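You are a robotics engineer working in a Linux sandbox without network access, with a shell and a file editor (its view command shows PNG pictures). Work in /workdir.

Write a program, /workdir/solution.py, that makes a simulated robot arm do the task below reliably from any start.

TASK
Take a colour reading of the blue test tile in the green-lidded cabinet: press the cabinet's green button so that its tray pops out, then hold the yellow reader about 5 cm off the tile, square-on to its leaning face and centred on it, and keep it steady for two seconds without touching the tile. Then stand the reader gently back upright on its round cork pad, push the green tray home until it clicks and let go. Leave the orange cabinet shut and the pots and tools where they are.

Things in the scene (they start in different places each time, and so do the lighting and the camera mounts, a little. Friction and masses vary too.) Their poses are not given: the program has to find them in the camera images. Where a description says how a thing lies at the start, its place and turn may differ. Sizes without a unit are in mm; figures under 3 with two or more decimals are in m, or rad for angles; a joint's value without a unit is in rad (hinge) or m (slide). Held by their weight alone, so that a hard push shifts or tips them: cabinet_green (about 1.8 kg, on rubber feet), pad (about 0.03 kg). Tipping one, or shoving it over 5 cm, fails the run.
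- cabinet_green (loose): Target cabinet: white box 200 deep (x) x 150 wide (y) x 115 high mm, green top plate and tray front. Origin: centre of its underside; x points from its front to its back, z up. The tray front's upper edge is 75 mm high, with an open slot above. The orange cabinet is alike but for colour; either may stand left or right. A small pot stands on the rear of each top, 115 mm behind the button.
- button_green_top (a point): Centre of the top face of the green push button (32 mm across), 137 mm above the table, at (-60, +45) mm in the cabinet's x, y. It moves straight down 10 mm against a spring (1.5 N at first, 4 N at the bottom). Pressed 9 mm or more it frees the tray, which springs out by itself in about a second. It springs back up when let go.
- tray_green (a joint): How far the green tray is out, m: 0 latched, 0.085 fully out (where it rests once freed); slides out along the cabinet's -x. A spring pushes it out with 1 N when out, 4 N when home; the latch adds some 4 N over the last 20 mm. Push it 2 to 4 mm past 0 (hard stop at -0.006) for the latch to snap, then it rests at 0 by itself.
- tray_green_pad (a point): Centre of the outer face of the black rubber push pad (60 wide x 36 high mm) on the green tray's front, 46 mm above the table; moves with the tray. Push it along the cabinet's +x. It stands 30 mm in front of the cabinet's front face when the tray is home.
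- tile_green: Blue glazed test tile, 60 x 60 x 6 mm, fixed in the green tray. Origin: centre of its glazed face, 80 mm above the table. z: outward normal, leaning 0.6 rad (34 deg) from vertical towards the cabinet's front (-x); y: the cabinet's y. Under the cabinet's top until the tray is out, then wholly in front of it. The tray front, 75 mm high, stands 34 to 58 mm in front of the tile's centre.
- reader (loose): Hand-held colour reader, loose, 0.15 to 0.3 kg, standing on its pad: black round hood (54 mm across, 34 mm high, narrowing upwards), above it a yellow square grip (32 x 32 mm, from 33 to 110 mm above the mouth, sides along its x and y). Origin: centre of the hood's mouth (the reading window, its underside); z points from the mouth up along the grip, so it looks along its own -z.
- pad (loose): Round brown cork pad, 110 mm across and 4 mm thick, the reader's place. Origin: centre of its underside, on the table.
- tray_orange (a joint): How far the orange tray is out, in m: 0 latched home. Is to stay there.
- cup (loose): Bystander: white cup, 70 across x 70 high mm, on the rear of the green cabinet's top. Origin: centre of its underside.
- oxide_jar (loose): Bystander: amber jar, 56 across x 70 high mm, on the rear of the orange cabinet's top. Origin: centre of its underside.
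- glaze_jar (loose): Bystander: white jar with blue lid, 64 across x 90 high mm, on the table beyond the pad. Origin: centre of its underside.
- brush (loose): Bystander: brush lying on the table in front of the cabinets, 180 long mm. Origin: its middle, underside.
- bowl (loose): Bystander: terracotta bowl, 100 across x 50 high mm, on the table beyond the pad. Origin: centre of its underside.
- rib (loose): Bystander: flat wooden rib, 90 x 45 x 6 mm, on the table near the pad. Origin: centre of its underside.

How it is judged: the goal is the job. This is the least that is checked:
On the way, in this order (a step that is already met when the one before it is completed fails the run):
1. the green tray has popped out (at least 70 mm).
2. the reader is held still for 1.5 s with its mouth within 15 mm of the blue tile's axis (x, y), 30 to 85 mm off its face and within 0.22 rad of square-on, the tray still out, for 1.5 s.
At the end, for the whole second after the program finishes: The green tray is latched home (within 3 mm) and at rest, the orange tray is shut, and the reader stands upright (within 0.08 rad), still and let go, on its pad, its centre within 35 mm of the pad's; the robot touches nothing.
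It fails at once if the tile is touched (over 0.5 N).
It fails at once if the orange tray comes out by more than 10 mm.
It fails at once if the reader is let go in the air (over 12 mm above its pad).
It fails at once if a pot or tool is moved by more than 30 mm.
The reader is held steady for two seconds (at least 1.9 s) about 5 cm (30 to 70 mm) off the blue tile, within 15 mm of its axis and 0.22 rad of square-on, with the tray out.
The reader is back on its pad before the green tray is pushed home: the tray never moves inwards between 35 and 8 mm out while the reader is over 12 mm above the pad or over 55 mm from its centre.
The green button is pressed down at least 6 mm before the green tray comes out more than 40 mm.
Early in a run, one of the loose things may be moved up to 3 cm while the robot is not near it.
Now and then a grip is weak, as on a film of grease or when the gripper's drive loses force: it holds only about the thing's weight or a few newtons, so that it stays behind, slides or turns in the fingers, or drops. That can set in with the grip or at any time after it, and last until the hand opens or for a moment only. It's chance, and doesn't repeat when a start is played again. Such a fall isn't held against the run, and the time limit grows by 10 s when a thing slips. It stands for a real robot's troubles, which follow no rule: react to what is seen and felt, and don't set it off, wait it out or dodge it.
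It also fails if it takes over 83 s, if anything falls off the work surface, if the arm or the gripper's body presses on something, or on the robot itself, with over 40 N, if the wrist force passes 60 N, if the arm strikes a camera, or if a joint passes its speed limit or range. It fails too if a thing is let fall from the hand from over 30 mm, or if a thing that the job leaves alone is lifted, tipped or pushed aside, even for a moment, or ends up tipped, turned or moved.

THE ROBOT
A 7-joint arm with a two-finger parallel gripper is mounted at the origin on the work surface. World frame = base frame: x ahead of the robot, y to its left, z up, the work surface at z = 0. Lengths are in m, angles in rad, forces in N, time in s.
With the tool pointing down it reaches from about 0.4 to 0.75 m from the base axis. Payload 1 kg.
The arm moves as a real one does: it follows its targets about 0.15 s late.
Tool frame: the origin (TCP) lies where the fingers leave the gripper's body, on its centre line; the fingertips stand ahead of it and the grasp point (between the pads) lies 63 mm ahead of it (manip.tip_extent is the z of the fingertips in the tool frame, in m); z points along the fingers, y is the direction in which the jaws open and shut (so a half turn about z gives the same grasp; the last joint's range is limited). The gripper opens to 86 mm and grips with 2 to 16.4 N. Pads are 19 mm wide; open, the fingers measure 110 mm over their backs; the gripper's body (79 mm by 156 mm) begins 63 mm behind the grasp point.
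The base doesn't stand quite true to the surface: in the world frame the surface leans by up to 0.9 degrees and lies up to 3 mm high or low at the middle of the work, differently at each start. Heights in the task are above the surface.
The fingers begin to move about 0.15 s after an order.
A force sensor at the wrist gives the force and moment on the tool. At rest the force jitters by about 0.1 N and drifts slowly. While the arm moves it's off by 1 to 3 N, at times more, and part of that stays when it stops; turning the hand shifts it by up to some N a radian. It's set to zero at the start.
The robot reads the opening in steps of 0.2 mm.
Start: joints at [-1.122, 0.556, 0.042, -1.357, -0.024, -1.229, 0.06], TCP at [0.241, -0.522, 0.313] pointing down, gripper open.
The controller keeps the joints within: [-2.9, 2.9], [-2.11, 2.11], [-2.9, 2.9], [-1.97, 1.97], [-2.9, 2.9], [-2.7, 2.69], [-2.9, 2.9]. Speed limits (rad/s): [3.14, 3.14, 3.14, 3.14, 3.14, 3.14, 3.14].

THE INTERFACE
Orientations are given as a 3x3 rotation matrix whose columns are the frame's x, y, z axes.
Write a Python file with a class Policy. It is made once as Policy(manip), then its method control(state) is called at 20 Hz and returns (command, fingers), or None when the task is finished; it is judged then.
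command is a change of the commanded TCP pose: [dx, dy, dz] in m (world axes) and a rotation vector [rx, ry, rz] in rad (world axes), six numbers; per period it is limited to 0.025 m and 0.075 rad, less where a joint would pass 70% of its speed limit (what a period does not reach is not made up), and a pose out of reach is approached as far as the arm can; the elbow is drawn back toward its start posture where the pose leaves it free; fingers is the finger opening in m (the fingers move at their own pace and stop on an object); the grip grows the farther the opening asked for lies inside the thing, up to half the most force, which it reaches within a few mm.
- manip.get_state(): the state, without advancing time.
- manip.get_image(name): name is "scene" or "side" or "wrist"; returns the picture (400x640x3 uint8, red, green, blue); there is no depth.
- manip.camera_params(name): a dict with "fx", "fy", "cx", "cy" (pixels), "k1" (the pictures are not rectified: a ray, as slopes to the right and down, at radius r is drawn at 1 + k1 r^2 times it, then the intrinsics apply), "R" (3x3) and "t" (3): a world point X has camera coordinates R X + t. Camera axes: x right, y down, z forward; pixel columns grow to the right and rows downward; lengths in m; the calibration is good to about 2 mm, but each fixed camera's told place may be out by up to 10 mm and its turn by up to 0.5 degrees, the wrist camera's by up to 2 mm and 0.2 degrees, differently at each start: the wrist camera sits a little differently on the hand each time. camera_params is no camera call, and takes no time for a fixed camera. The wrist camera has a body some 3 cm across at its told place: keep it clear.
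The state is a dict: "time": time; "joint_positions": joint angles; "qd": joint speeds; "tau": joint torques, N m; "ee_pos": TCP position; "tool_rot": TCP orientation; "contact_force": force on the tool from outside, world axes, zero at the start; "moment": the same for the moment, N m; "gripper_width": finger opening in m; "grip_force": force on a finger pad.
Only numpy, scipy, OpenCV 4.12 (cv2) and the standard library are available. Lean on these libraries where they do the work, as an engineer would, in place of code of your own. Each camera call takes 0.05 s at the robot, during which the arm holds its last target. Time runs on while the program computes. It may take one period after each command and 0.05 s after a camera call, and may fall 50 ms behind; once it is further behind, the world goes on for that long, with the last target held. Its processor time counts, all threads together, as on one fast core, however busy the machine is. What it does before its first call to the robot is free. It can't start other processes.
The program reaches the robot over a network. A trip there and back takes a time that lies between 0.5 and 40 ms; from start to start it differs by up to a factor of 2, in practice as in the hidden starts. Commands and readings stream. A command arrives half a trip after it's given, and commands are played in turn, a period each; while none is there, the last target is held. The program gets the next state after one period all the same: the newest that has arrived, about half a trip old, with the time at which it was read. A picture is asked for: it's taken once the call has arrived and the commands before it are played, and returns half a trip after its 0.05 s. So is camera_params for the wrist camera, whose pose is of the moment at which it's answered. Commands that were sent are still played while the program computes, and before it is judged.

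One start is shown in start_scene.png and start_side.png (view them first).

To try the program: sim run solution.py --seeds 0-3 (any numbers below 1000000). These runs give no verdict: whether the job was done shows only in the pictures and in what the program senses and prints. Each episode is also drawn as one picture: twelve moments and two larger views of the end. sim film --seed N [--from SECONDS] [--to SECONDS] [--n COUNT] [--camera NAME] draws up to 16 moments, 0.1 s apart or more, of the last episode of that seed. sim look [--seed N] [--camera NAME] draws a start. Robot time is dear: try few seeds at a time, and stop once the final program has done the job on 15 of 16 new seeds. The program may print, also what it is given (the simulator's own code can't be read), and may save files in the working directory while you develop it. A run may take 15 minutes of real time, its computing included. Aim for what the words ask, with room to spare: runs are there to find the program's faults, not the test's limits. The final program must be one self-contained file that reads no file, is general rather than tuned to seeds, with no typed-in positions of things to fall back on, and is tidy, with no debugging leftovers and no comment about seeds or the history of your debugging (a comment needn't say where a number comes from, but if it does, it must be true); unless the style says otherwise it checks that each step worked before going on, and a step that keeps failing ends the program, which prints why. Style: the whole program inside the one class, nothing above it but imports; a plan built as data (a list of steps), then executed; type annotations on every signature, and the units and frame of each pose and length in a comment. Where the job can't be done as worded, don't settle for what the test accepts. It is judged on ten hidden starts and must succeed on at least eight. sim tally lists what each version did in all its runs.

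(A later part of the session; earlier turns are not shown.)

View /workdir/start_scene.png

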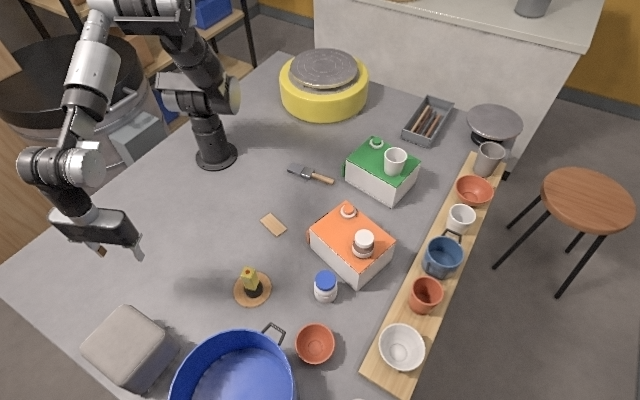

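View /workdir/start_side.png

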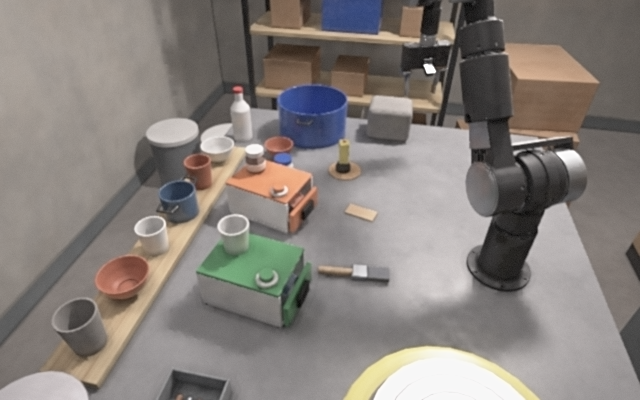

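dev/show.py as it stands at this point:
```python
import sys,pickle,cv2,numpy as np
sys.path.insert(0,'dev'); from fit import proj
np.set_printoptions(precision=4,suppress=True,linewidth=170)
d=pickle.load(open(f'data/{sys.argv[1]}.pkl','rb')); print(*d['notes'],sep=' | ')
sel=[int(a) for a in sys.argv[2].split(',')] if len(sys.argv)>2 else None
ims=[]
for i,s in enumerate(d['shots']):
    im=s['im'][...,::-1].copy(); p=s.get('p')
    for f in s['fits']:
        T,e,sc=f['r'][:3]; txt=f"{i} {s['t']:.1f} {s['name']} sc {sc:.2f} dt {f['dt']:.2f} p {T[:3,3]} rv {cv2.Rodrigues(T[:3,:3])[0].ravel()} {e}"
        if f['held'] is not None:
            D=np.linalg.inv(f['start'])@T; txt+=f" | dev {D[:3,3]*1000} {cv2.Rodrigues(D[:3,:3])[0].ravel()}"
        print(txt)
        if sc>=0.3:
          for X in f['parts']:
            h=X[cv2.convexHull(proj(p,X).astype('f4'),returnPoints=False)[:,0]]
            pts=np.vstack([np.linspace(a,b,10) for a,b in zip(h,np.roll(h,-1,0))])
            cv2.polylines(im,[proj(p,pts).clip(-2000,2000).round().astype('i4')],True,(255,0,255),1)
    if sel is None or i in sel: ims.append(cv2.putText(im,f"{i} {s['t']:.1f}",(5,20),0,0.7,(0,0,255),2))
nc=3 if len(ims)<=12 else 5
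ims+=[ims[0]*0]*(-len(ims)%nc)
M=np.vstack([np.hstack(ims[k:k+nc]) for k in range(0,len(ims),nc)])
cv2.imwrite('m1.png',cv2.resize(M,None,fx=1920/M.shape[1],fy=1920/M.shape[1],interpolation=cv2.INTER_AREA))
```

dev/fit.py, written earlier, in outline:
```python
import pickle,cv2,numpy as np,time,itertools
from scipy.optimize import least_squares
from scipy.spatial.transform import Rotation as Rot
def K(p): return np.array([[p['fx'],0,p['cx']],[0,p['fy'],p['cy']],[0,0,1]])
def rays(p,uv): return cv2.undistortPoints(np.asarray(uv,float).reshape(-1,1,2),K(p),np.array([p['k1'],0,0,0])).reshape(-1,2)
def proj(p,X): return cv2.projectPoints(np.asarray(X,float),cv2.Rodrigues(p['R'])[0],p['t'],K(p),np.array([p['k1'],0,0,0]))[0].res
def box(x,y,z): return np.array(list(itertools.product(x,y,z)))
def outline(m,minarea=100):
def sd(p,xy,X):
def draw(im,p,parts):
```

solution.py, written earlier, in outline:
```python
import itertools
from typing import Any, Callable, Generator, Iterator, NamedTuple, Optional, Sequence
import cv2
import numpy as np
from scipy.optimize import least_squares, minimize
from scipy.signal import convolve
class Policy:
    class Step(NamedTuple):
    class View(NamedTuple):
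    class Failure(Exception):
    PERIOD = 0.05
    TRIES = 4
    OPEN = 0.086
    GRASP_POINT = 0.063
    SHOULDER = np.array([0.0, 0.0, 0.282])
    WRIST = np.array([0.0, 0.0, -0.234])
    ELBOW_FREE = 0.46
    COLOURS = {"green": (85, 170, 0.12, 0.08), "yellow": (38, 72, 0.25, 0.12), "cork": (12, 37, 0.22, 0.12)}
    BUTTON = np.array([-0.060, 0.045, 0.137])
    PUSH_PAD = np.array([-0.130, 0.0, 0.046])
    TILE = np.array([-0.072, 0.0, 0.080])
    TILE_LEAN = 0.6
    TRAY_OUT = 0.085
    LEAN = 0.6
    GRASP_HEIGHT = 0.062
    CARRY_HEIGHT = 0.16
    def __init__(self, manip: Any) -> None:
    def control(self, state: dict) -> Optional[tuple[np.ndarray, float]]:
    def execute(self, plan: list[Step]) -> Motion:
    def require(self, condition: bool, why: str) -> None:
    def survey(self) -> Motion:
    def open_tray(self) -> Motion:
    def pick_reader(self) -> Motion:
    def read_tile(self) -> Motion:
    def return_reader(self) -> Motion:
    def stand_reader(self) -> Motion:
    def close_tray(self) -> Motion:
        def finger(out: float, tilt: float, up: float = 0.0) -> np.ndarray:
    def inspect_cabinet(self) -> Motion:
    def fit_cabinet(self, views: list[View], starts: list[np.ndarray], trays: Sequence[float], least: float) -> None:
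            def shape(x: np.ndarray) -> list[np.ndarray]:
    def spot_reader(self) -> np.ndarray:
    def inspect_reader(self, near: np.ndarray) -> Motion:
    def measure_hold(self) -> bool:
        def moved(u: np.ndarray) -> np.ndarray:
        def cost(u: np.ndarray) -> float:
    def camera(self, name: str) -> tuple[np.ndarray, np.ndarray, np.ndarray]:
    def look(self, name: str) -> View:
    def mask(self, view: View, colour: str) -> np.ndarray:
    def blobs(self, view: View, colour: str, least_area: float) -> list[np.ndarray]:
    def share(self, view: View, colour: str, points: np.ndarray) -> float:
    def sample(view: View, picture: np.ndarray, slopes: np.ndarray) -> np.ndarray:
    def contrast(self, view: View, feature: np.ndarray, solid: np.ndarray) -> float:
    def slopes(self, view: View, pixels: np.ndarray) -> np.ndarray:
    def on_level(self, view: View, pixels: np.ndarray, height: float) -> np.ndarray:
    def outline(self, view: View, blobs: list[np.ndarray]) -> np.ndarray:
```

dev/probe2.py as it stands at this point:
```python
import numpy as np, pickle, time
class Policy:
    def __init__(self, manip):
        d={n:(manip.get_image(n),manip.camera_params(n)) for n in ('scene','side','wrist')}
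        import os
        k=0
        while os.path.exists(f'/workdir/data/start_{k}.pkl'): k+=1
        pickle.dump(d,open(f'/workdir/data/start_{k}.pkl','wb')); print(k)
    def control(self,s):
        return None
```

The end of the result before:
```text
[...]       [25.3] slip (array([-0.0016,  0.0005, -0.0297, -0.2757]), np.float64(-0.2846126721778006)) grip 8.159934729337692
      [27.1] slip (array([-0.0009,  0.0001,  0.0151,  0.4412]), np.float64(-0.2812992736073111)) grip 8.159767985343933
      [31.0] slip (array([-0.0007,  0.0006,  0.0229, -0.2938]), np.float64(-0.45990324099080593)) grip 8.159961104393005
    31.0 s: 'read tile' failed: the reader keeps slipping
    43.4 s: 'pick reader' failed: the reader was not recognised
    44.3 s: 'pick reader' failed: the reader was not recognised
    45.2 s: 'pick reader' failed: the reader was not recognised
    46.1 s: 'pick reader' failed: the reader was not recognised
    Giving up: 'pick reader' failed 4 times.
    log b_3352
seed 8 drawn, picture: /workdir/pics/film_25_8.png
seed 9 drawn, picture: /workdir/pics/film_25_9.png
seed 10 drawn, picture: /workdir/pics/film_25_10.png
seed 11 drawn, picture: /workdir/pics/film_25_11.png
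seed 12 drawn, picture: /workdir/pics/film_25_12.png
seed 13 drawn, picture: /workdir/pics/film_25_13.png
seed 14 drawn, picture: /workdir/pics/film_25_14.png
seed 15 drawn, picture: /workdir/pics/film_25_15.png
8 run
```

```bash
cd /workdir; sim film --seed 10 --from 34 --to 39.6 --n 12 --camera side; sim film --seed 12 --from 31 --to 35.7 --n 12 --camera scene; python3 dev/show.py b_3352
```

View /workdir/m1.png

View /workdir/pics/film_25_10.png

View /workdir/pics/film_25_12.png

```text
picture: /workdir/pics/part_0_10.png
picture: /workdir/pics/part_1_12.png
0.0 == survey | 0.0 == open tray | 7.2 == pick reader | 16.0 == read tile | 31.0 == pick reader | 43.4 == pick reader | 44.3 == pick reader | 45.2 == pick reader
1 0.0 side sc 0.68 dt 0.03 p [ 0.6536  0.1505 -0.0045] rv [ 0.0013  0.0005 -0.1563] [-0.0001]
1 0.0 side sc 0.68 dt 0.04 p [ 0.6536  0.1505 -0.0045] rv [ 0.0013  0.0005 -0.1552] [-0.0001]
2 2.8 wrist sc 0.99 dt 0.02 p [0.6562 0.1513 0.0009] rv [ 0.0018  0.0017 -0.1468] [0.0002]
2 2.8 wrist sc 0.90 dt 0.01 p [0.6464 0.1527 0.0008] rv [ 0.0014  0.0005 -0.1463] [0.]
3 7.2 wrist sc 0.34 dt 0.02 p [0.6492 0.1539 0.0007] rv [ 0.0018  0.0021 -0.1435] [0.0001]
3 7.2 wrist sc 0.89 dt 0.01 p [0.6551 0.153  0.001 ] rv [ 0.0026  0.0031 -0.1479] [0.0004]
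6 9.6 wrist sc 1.00 dt 0.02 p [ 0.4385 -0.4186  0.0007] rv [ 0.0043  0.001  -0.7723] []
6 9.6 wrist sc 1.00 dt 0.01 p [ 0.4386 -0.4186  0.0007] rv [ 0.004  -0.0026  0.794 ] []
6 9.6 wrist sc 0.65 dt 0.01 p [ 0.4416 -0.427  -0.0024] rv [-0.0001 -0.0004 -0.0001] []
7 15.1 wrist sc 0.44 dt 0.08 p [ 0.418  -0.3951 -0.0346] rv [ 0.22    0.5307 -0.7506] [] | dev [-30.4761   2.24   -35.11  ] [ 0.      0.5571 -0.    ]
8 16.0 wrist sc 0.53 dt 0.08 p [ 0.4196 -0.3961 -0.0212] rv [ 0.215   0.517  -0.7514] [] | dev [0.6225 0.0135 3.2077] [ 0.     -0.0154 -0.    ]
9 22.5 wrist sc 0.39 dt 0.07 p [0.456  0.1785 0.1249] rv [-0.0447 -0.4612 -0.1456] [] | dev [-13.7917   0.5045 -27.8885] [-0.      0.1457 -0.    ]
10 25.3 wrist sc 0.28 dt 0.08 p [0.5227 0.1854 0.1257] rv [-0.0718 -0.8583 -0.1446] [] | dev [ 30.2159   0.5336 -25.2478] [ 0.     -0.2757  0.    ]
11 27.1 wrist sc 0.28 dt 0.08 p [0.4008 0.1889 0.109 ] rv [-0.0123 -0.1544 -0.1497] [] | dev [-66.014    0.1496  29.7094] [-0.      0.4412 -0.    ]
12 31.0 wrist sc 0.46 dt 0.08 p [0.509  0.1971 0.1817] rv [-0.0869 -0.8755 -0.1515] [] | dev [37.5355  0.6445 28.5496] [-0.     -0.2938 -0.    ]
13 38.2 wrist sc 0.55 dt 0.08 p [ 0.4423 -0.4274  0.0384] rv [-0.0081 -0.0221 -0.7677] [] | dev [ 0.7744 -0.3233  0.9545] [-0.    -0.023  0.   ]
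16 43.4 wrist sc 0.40 dt 0.02 p [ 0.3906 -0.3718  0.0052] rv [-0.0037 -0.0034 -0.7538] []
16 43.4 wrist sc 0.39 dt 0.02 p [ 0.3907 -0.372   0.0046] rv [-0.004   0.      0.8177] []
19 44.3 wrist sc 0.29 dt 0.02 p [ 0.3906 -0.3715  0.0055] rv [-0.0039 -0.0039 -0.7478] []
19 44.3 wrist sc 0.29 dt 0.02 p [ 0.3903 -0.3711  0.0048] rv [-0.0045 -0.      0.8188] []
22 45.2 wrist sc 0.29 dt 0.02 p [ 0.391  -0.3724  0.0056] rv [-0.0039 -0.0039 -0.751 ] []
22 45.2 wrist sc 0.29 dt 0.02 p [ 0.3908 -0.3722  0.0052] rv [-0.0054 -0.      0.8144] []
25 46.1 wrist sc 0.34 dt 0.02 p [ 0.3905 -0.3719  0.0055] rv [-0.0038 -0.0038 -0.7518] []
25 46.1 wrist sc 0.32 dt 0.02 p [ 0.3905 -0.3719  0.0047] rv [-0.0042  0.      0.8162] []
```

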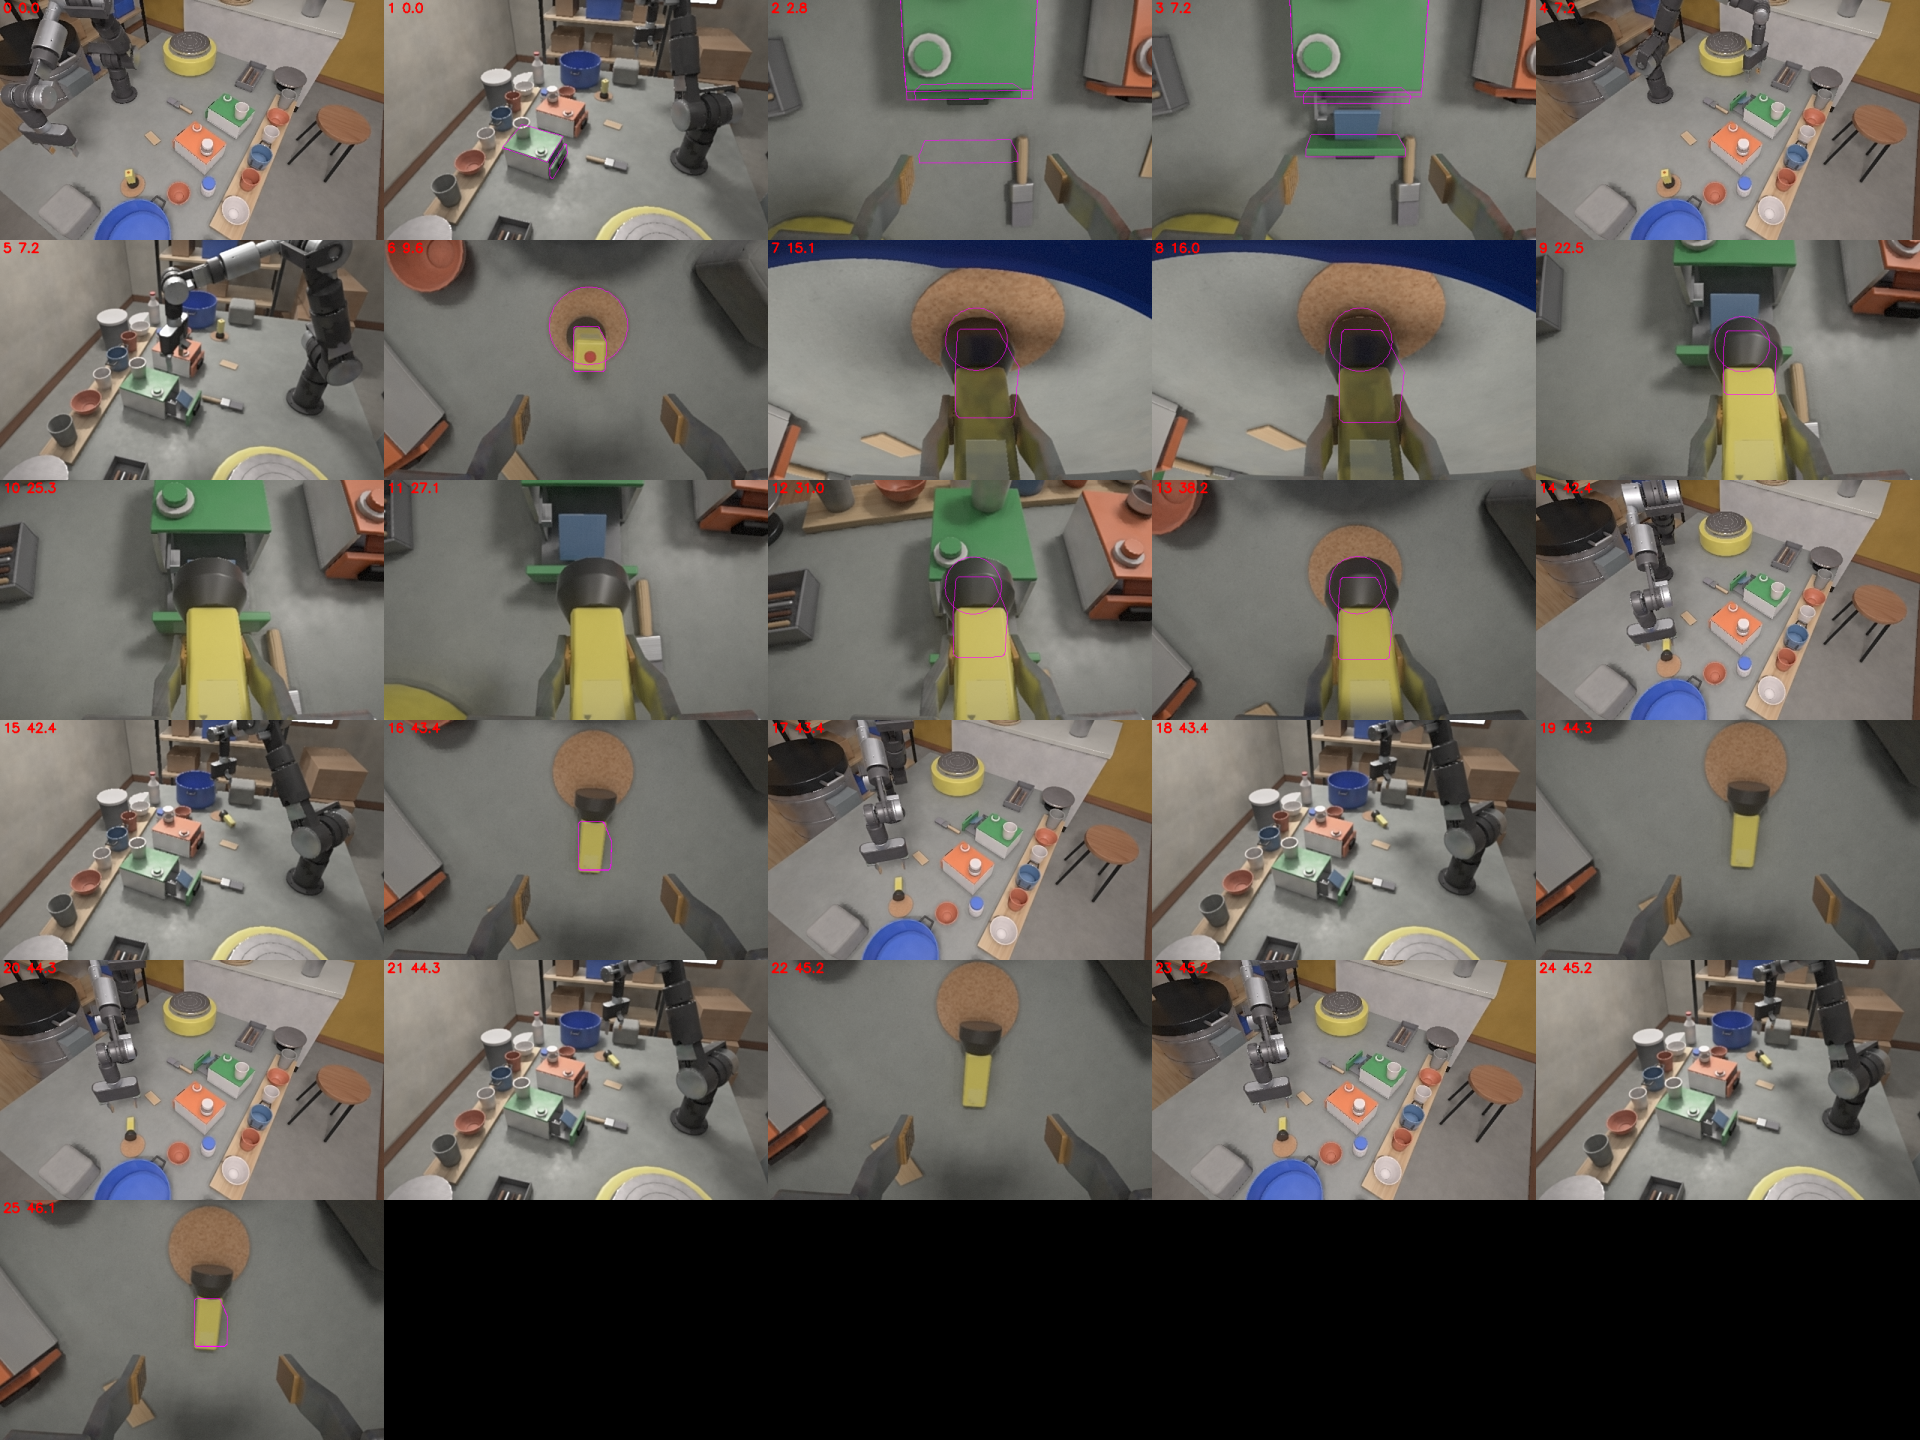

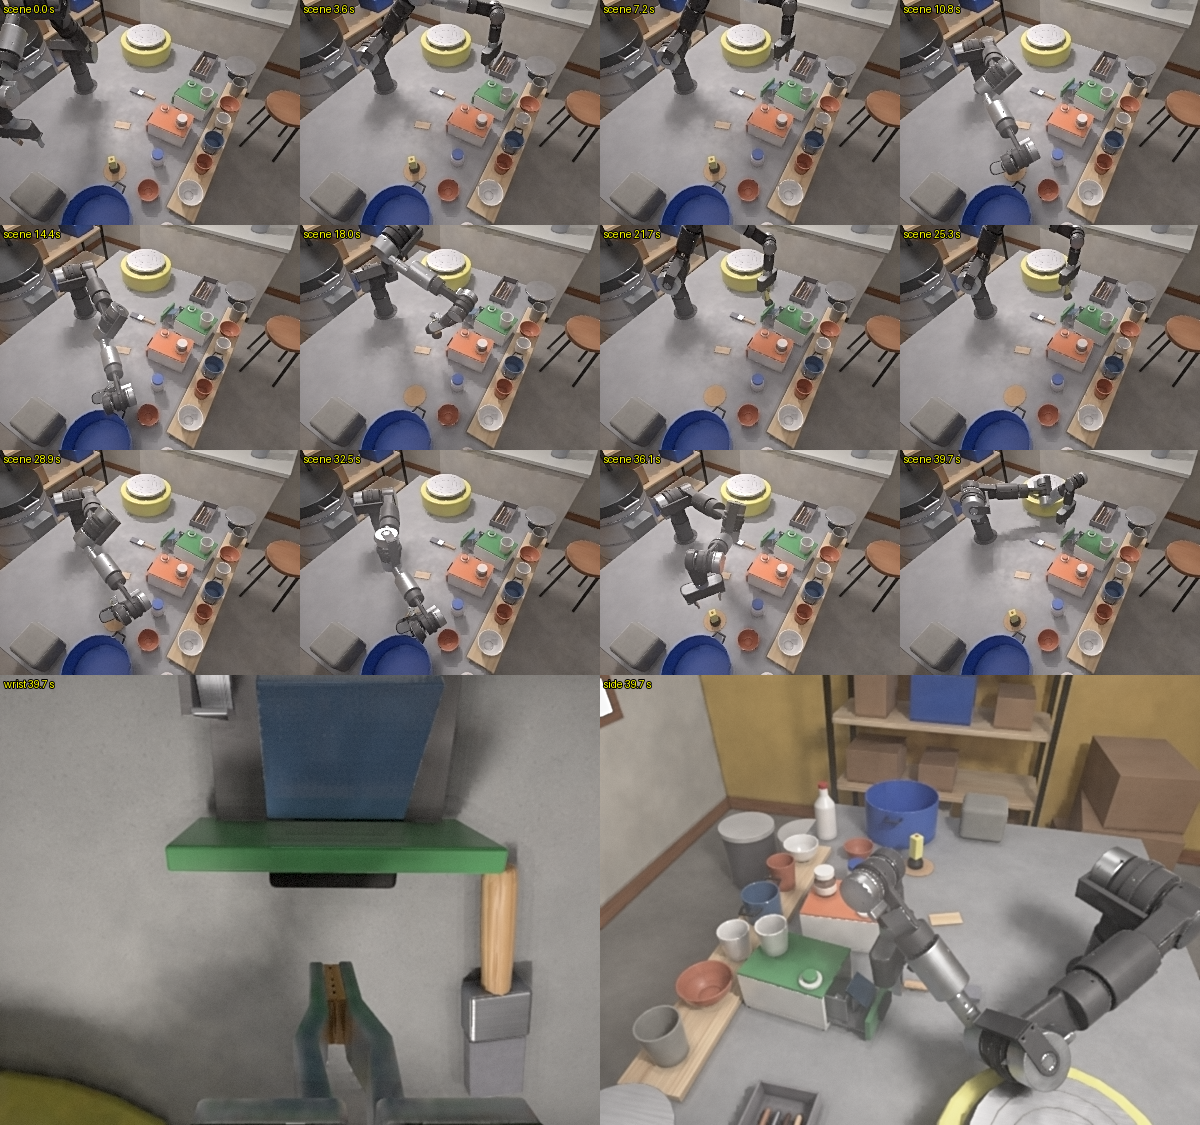

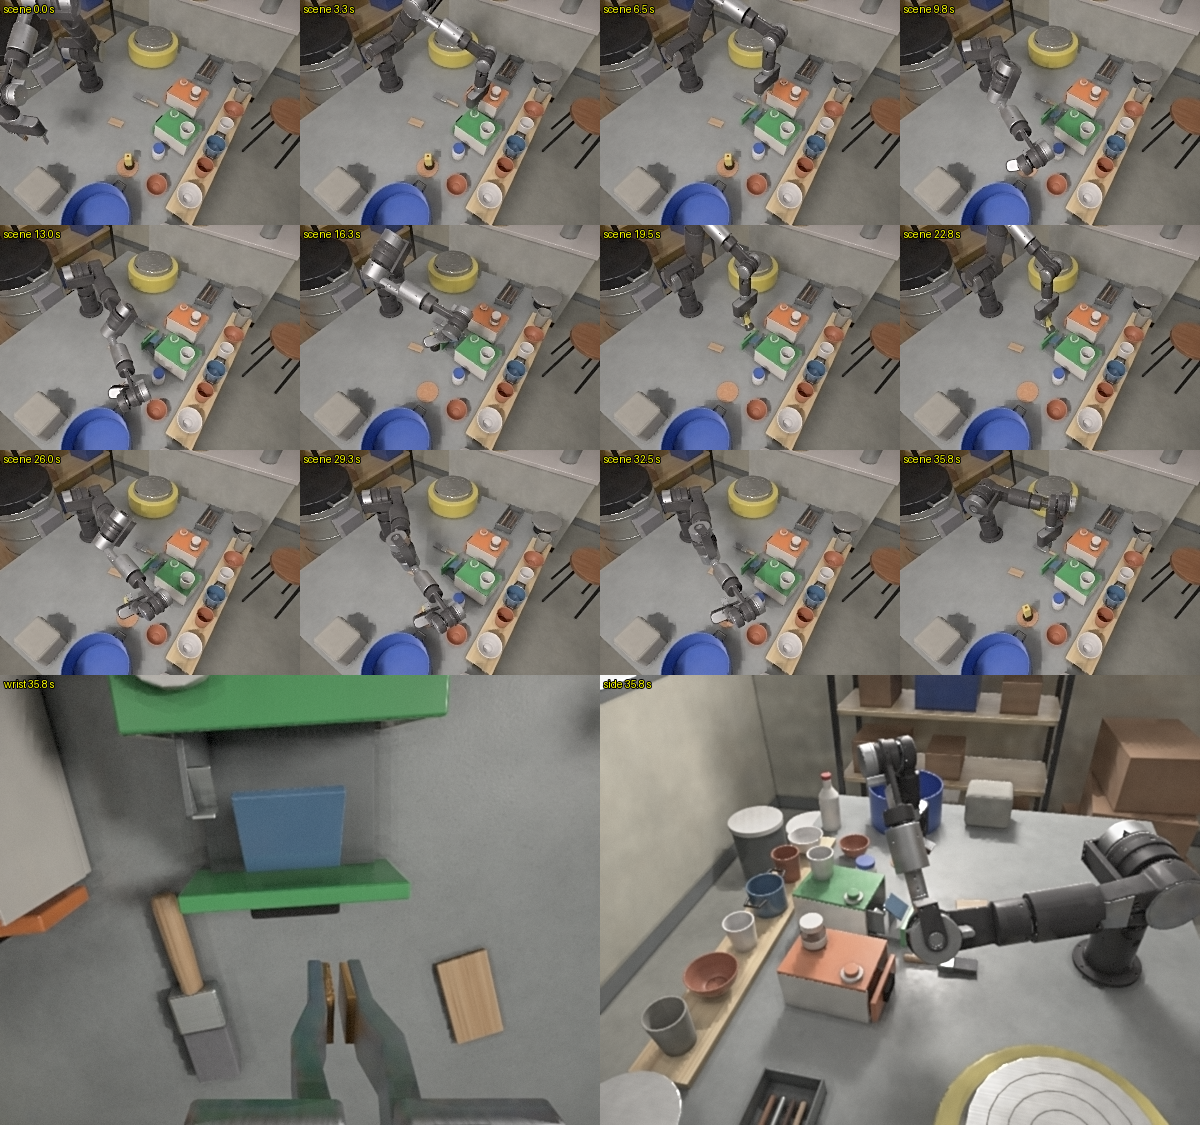

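```bash
cd /workdir; sed -i "s/abs(hash(float(s.shots\[0\]\['p'\]\['fx'\])))/abs(hash(float(s.shots[0]['p']['t'][0])))/" dev/wrap.txt; cat > dev/top.py <<'E'
import sys,pickle,cv2,numpy as np
sys.path.insert(0,'.'); sys.path.insert(0,'dev')
from solution import Policy as P
from fit import proj
np.set_printoptions(precision=3,suppress=True)
class M:
    tip_extent=0.0749
    def __init__(s,d): s.d=d
    def get_image(s,n): return s.d[n][0]
    def camera_params(s,n): return s.d[n][1]
ims=[]
for k in range(14):
    d=pickle.load(open(f'data/start_{k}.pkl','rb')); p=P(M(d)); p.state=dict(tool_rot=np.eye(3),ee_pos=np.zeros(3))
    list(p.survey()); r=p.spot_reader()
    print(k,'cab',p.cabinet[:3,3],round(np.hypot(*p.cabinet[:2,3]),3),round(np.arctan2(p.cabinet[1,0],p.cabinet[0,0]),2),'reader',r,round(np.hypot(*r[:2]),3))
    if k in (1,8,11):
        X,Y=np.meshgrid(np.arange(0,0.9,0.0015),np.arange(0.55,-0.85,-0.0015))
        uv=proj(d['scene'][1],np.c_[X.ravel(),Y.ravel(),0*X.ravel()]).astype('f4').reshape(*X.shape,2)
        im=cv2.remap(d['scene'][0][...,::-1].copy(),uv,None,1)
        for g in np.arange(-0.8,0.9,0.1):
            cv2.line(im,(int(g/.0015),0),(int(g/.0015),2000),(0,255,255),1); v=int((.55-g)/.0015); cv2.line(im,(0,v),(2000,v),(0,255,255),1); cv2.putText(im,f'{g:.1f}',(0,v),0,.5,(0,0,255))
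        ims.append(im)
    if k==0:
        for n,c in (('side',None),): 
            v=p.look('side'); hsv=cv2.cvtColor(v.rgb,cv2.COLOR_RGB2HSV); m=cv2.inRange(hsv,(205,.4,.1),(250,1,2)); m[:60]=0
            b=max(cv2.findContours(m,0,1)[0],key=cv2.contourArea)[:,0]; o1=(v,p.outline(v,[b]))
            v=p.look('scene'); hsv=cv2.cvtColor(v.rgb,cv2.COLOR_RGB2HSV); m=cv2.inRange(hsv,(205,.4,.1),(250,1,2))
            b=max(cv2.findContours(m,0,1)[0],key=cv2.contourArea)[:,0]; o2=(v,p.outline(v,[b]))
            T,e,sc=p.fit([o1,o2],lambda x:[np.vstack([p.ring(.125+x[0],0),p.ring(.125+x[0],.13+x[1])])],p.pose((.55,-.62,0)),(.1,.1,.002,.001,.001,.001,.05,.05)); print('tub',T[:3,3],e+[.125,.13],sc)
cv2.imwrite('m1.png',np.hstack(ims))
E
python3 dev/top.py
```

View /workdir/m1.png

```text
0 cab [0.627 0.242 0.001] 0.672 -0.16 reader [ 0.476 -0.317  0.06 ] 0.572
tub [ 0.616 -0.593  0.   ] [0.128 0.123] 0.7647058823529411
1 cab [ 0.635 -0.047  0.003] 0.636 0.01 reader [ 0.486 -0.291  0.06 ] 0.567
2 cab [ 0.674  0.019 -0.004] 0.674 0.16 reader [ 0.505 -0.298  0.06 ] 0.587
3 cab [0.675 0.304 0.002] 0.741 -0.15 reader [ 0.517 -0.283  0.06 ] 0.589
4 cab [ 0.66  -0.046 -0.005] 0.662 -0.09 reader [ 0.504 -0.306  0.06 ] 0.59
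5 cab [0.603 0.173 0.004] 0.627 -0.05 reader [ 0.394 -0.342  0.06 ] 0.522
6 cab [0.673 0.085 0.004] 0.679 -0.11 reader [ 0.525 -0.216  0.06 ] 0.568
7 cab [ 0.66   0.207 -0.003] 0.691 0.11 reader [ 0.515 -0.367  0.06 ] 0.633
8 cab [ 0.615  0.073 -0.01 ] 0.619 0.11 reader [ 0.434 -0.265  0.06 ] 0.509
9 cab [ 0.699  0.216 -0.001] 0.732 -0.11 reader [ 0.511 -0.358  0.06 ] 0.624
10 cab [ 0.688 -0.041 -0.   ] 0.689 -0.12 reader [ 0.566 -0.323  0.06 ] 0.652
11 cab [ 0.557  0.152 -0.008] 0.577 -0.16 reader [ 0.393 -0.374  0.06 ] 0.543
12 cab [ 0.682  0.054 -0.001] 0.684 -0.07 reader [ 0.474 -0.212  0.06 ] 0.519
13 cab [0.635 0.012 0.006] 0.635 0.11 reader [ 0.451 -0.195  0.06 ] 0.491
```

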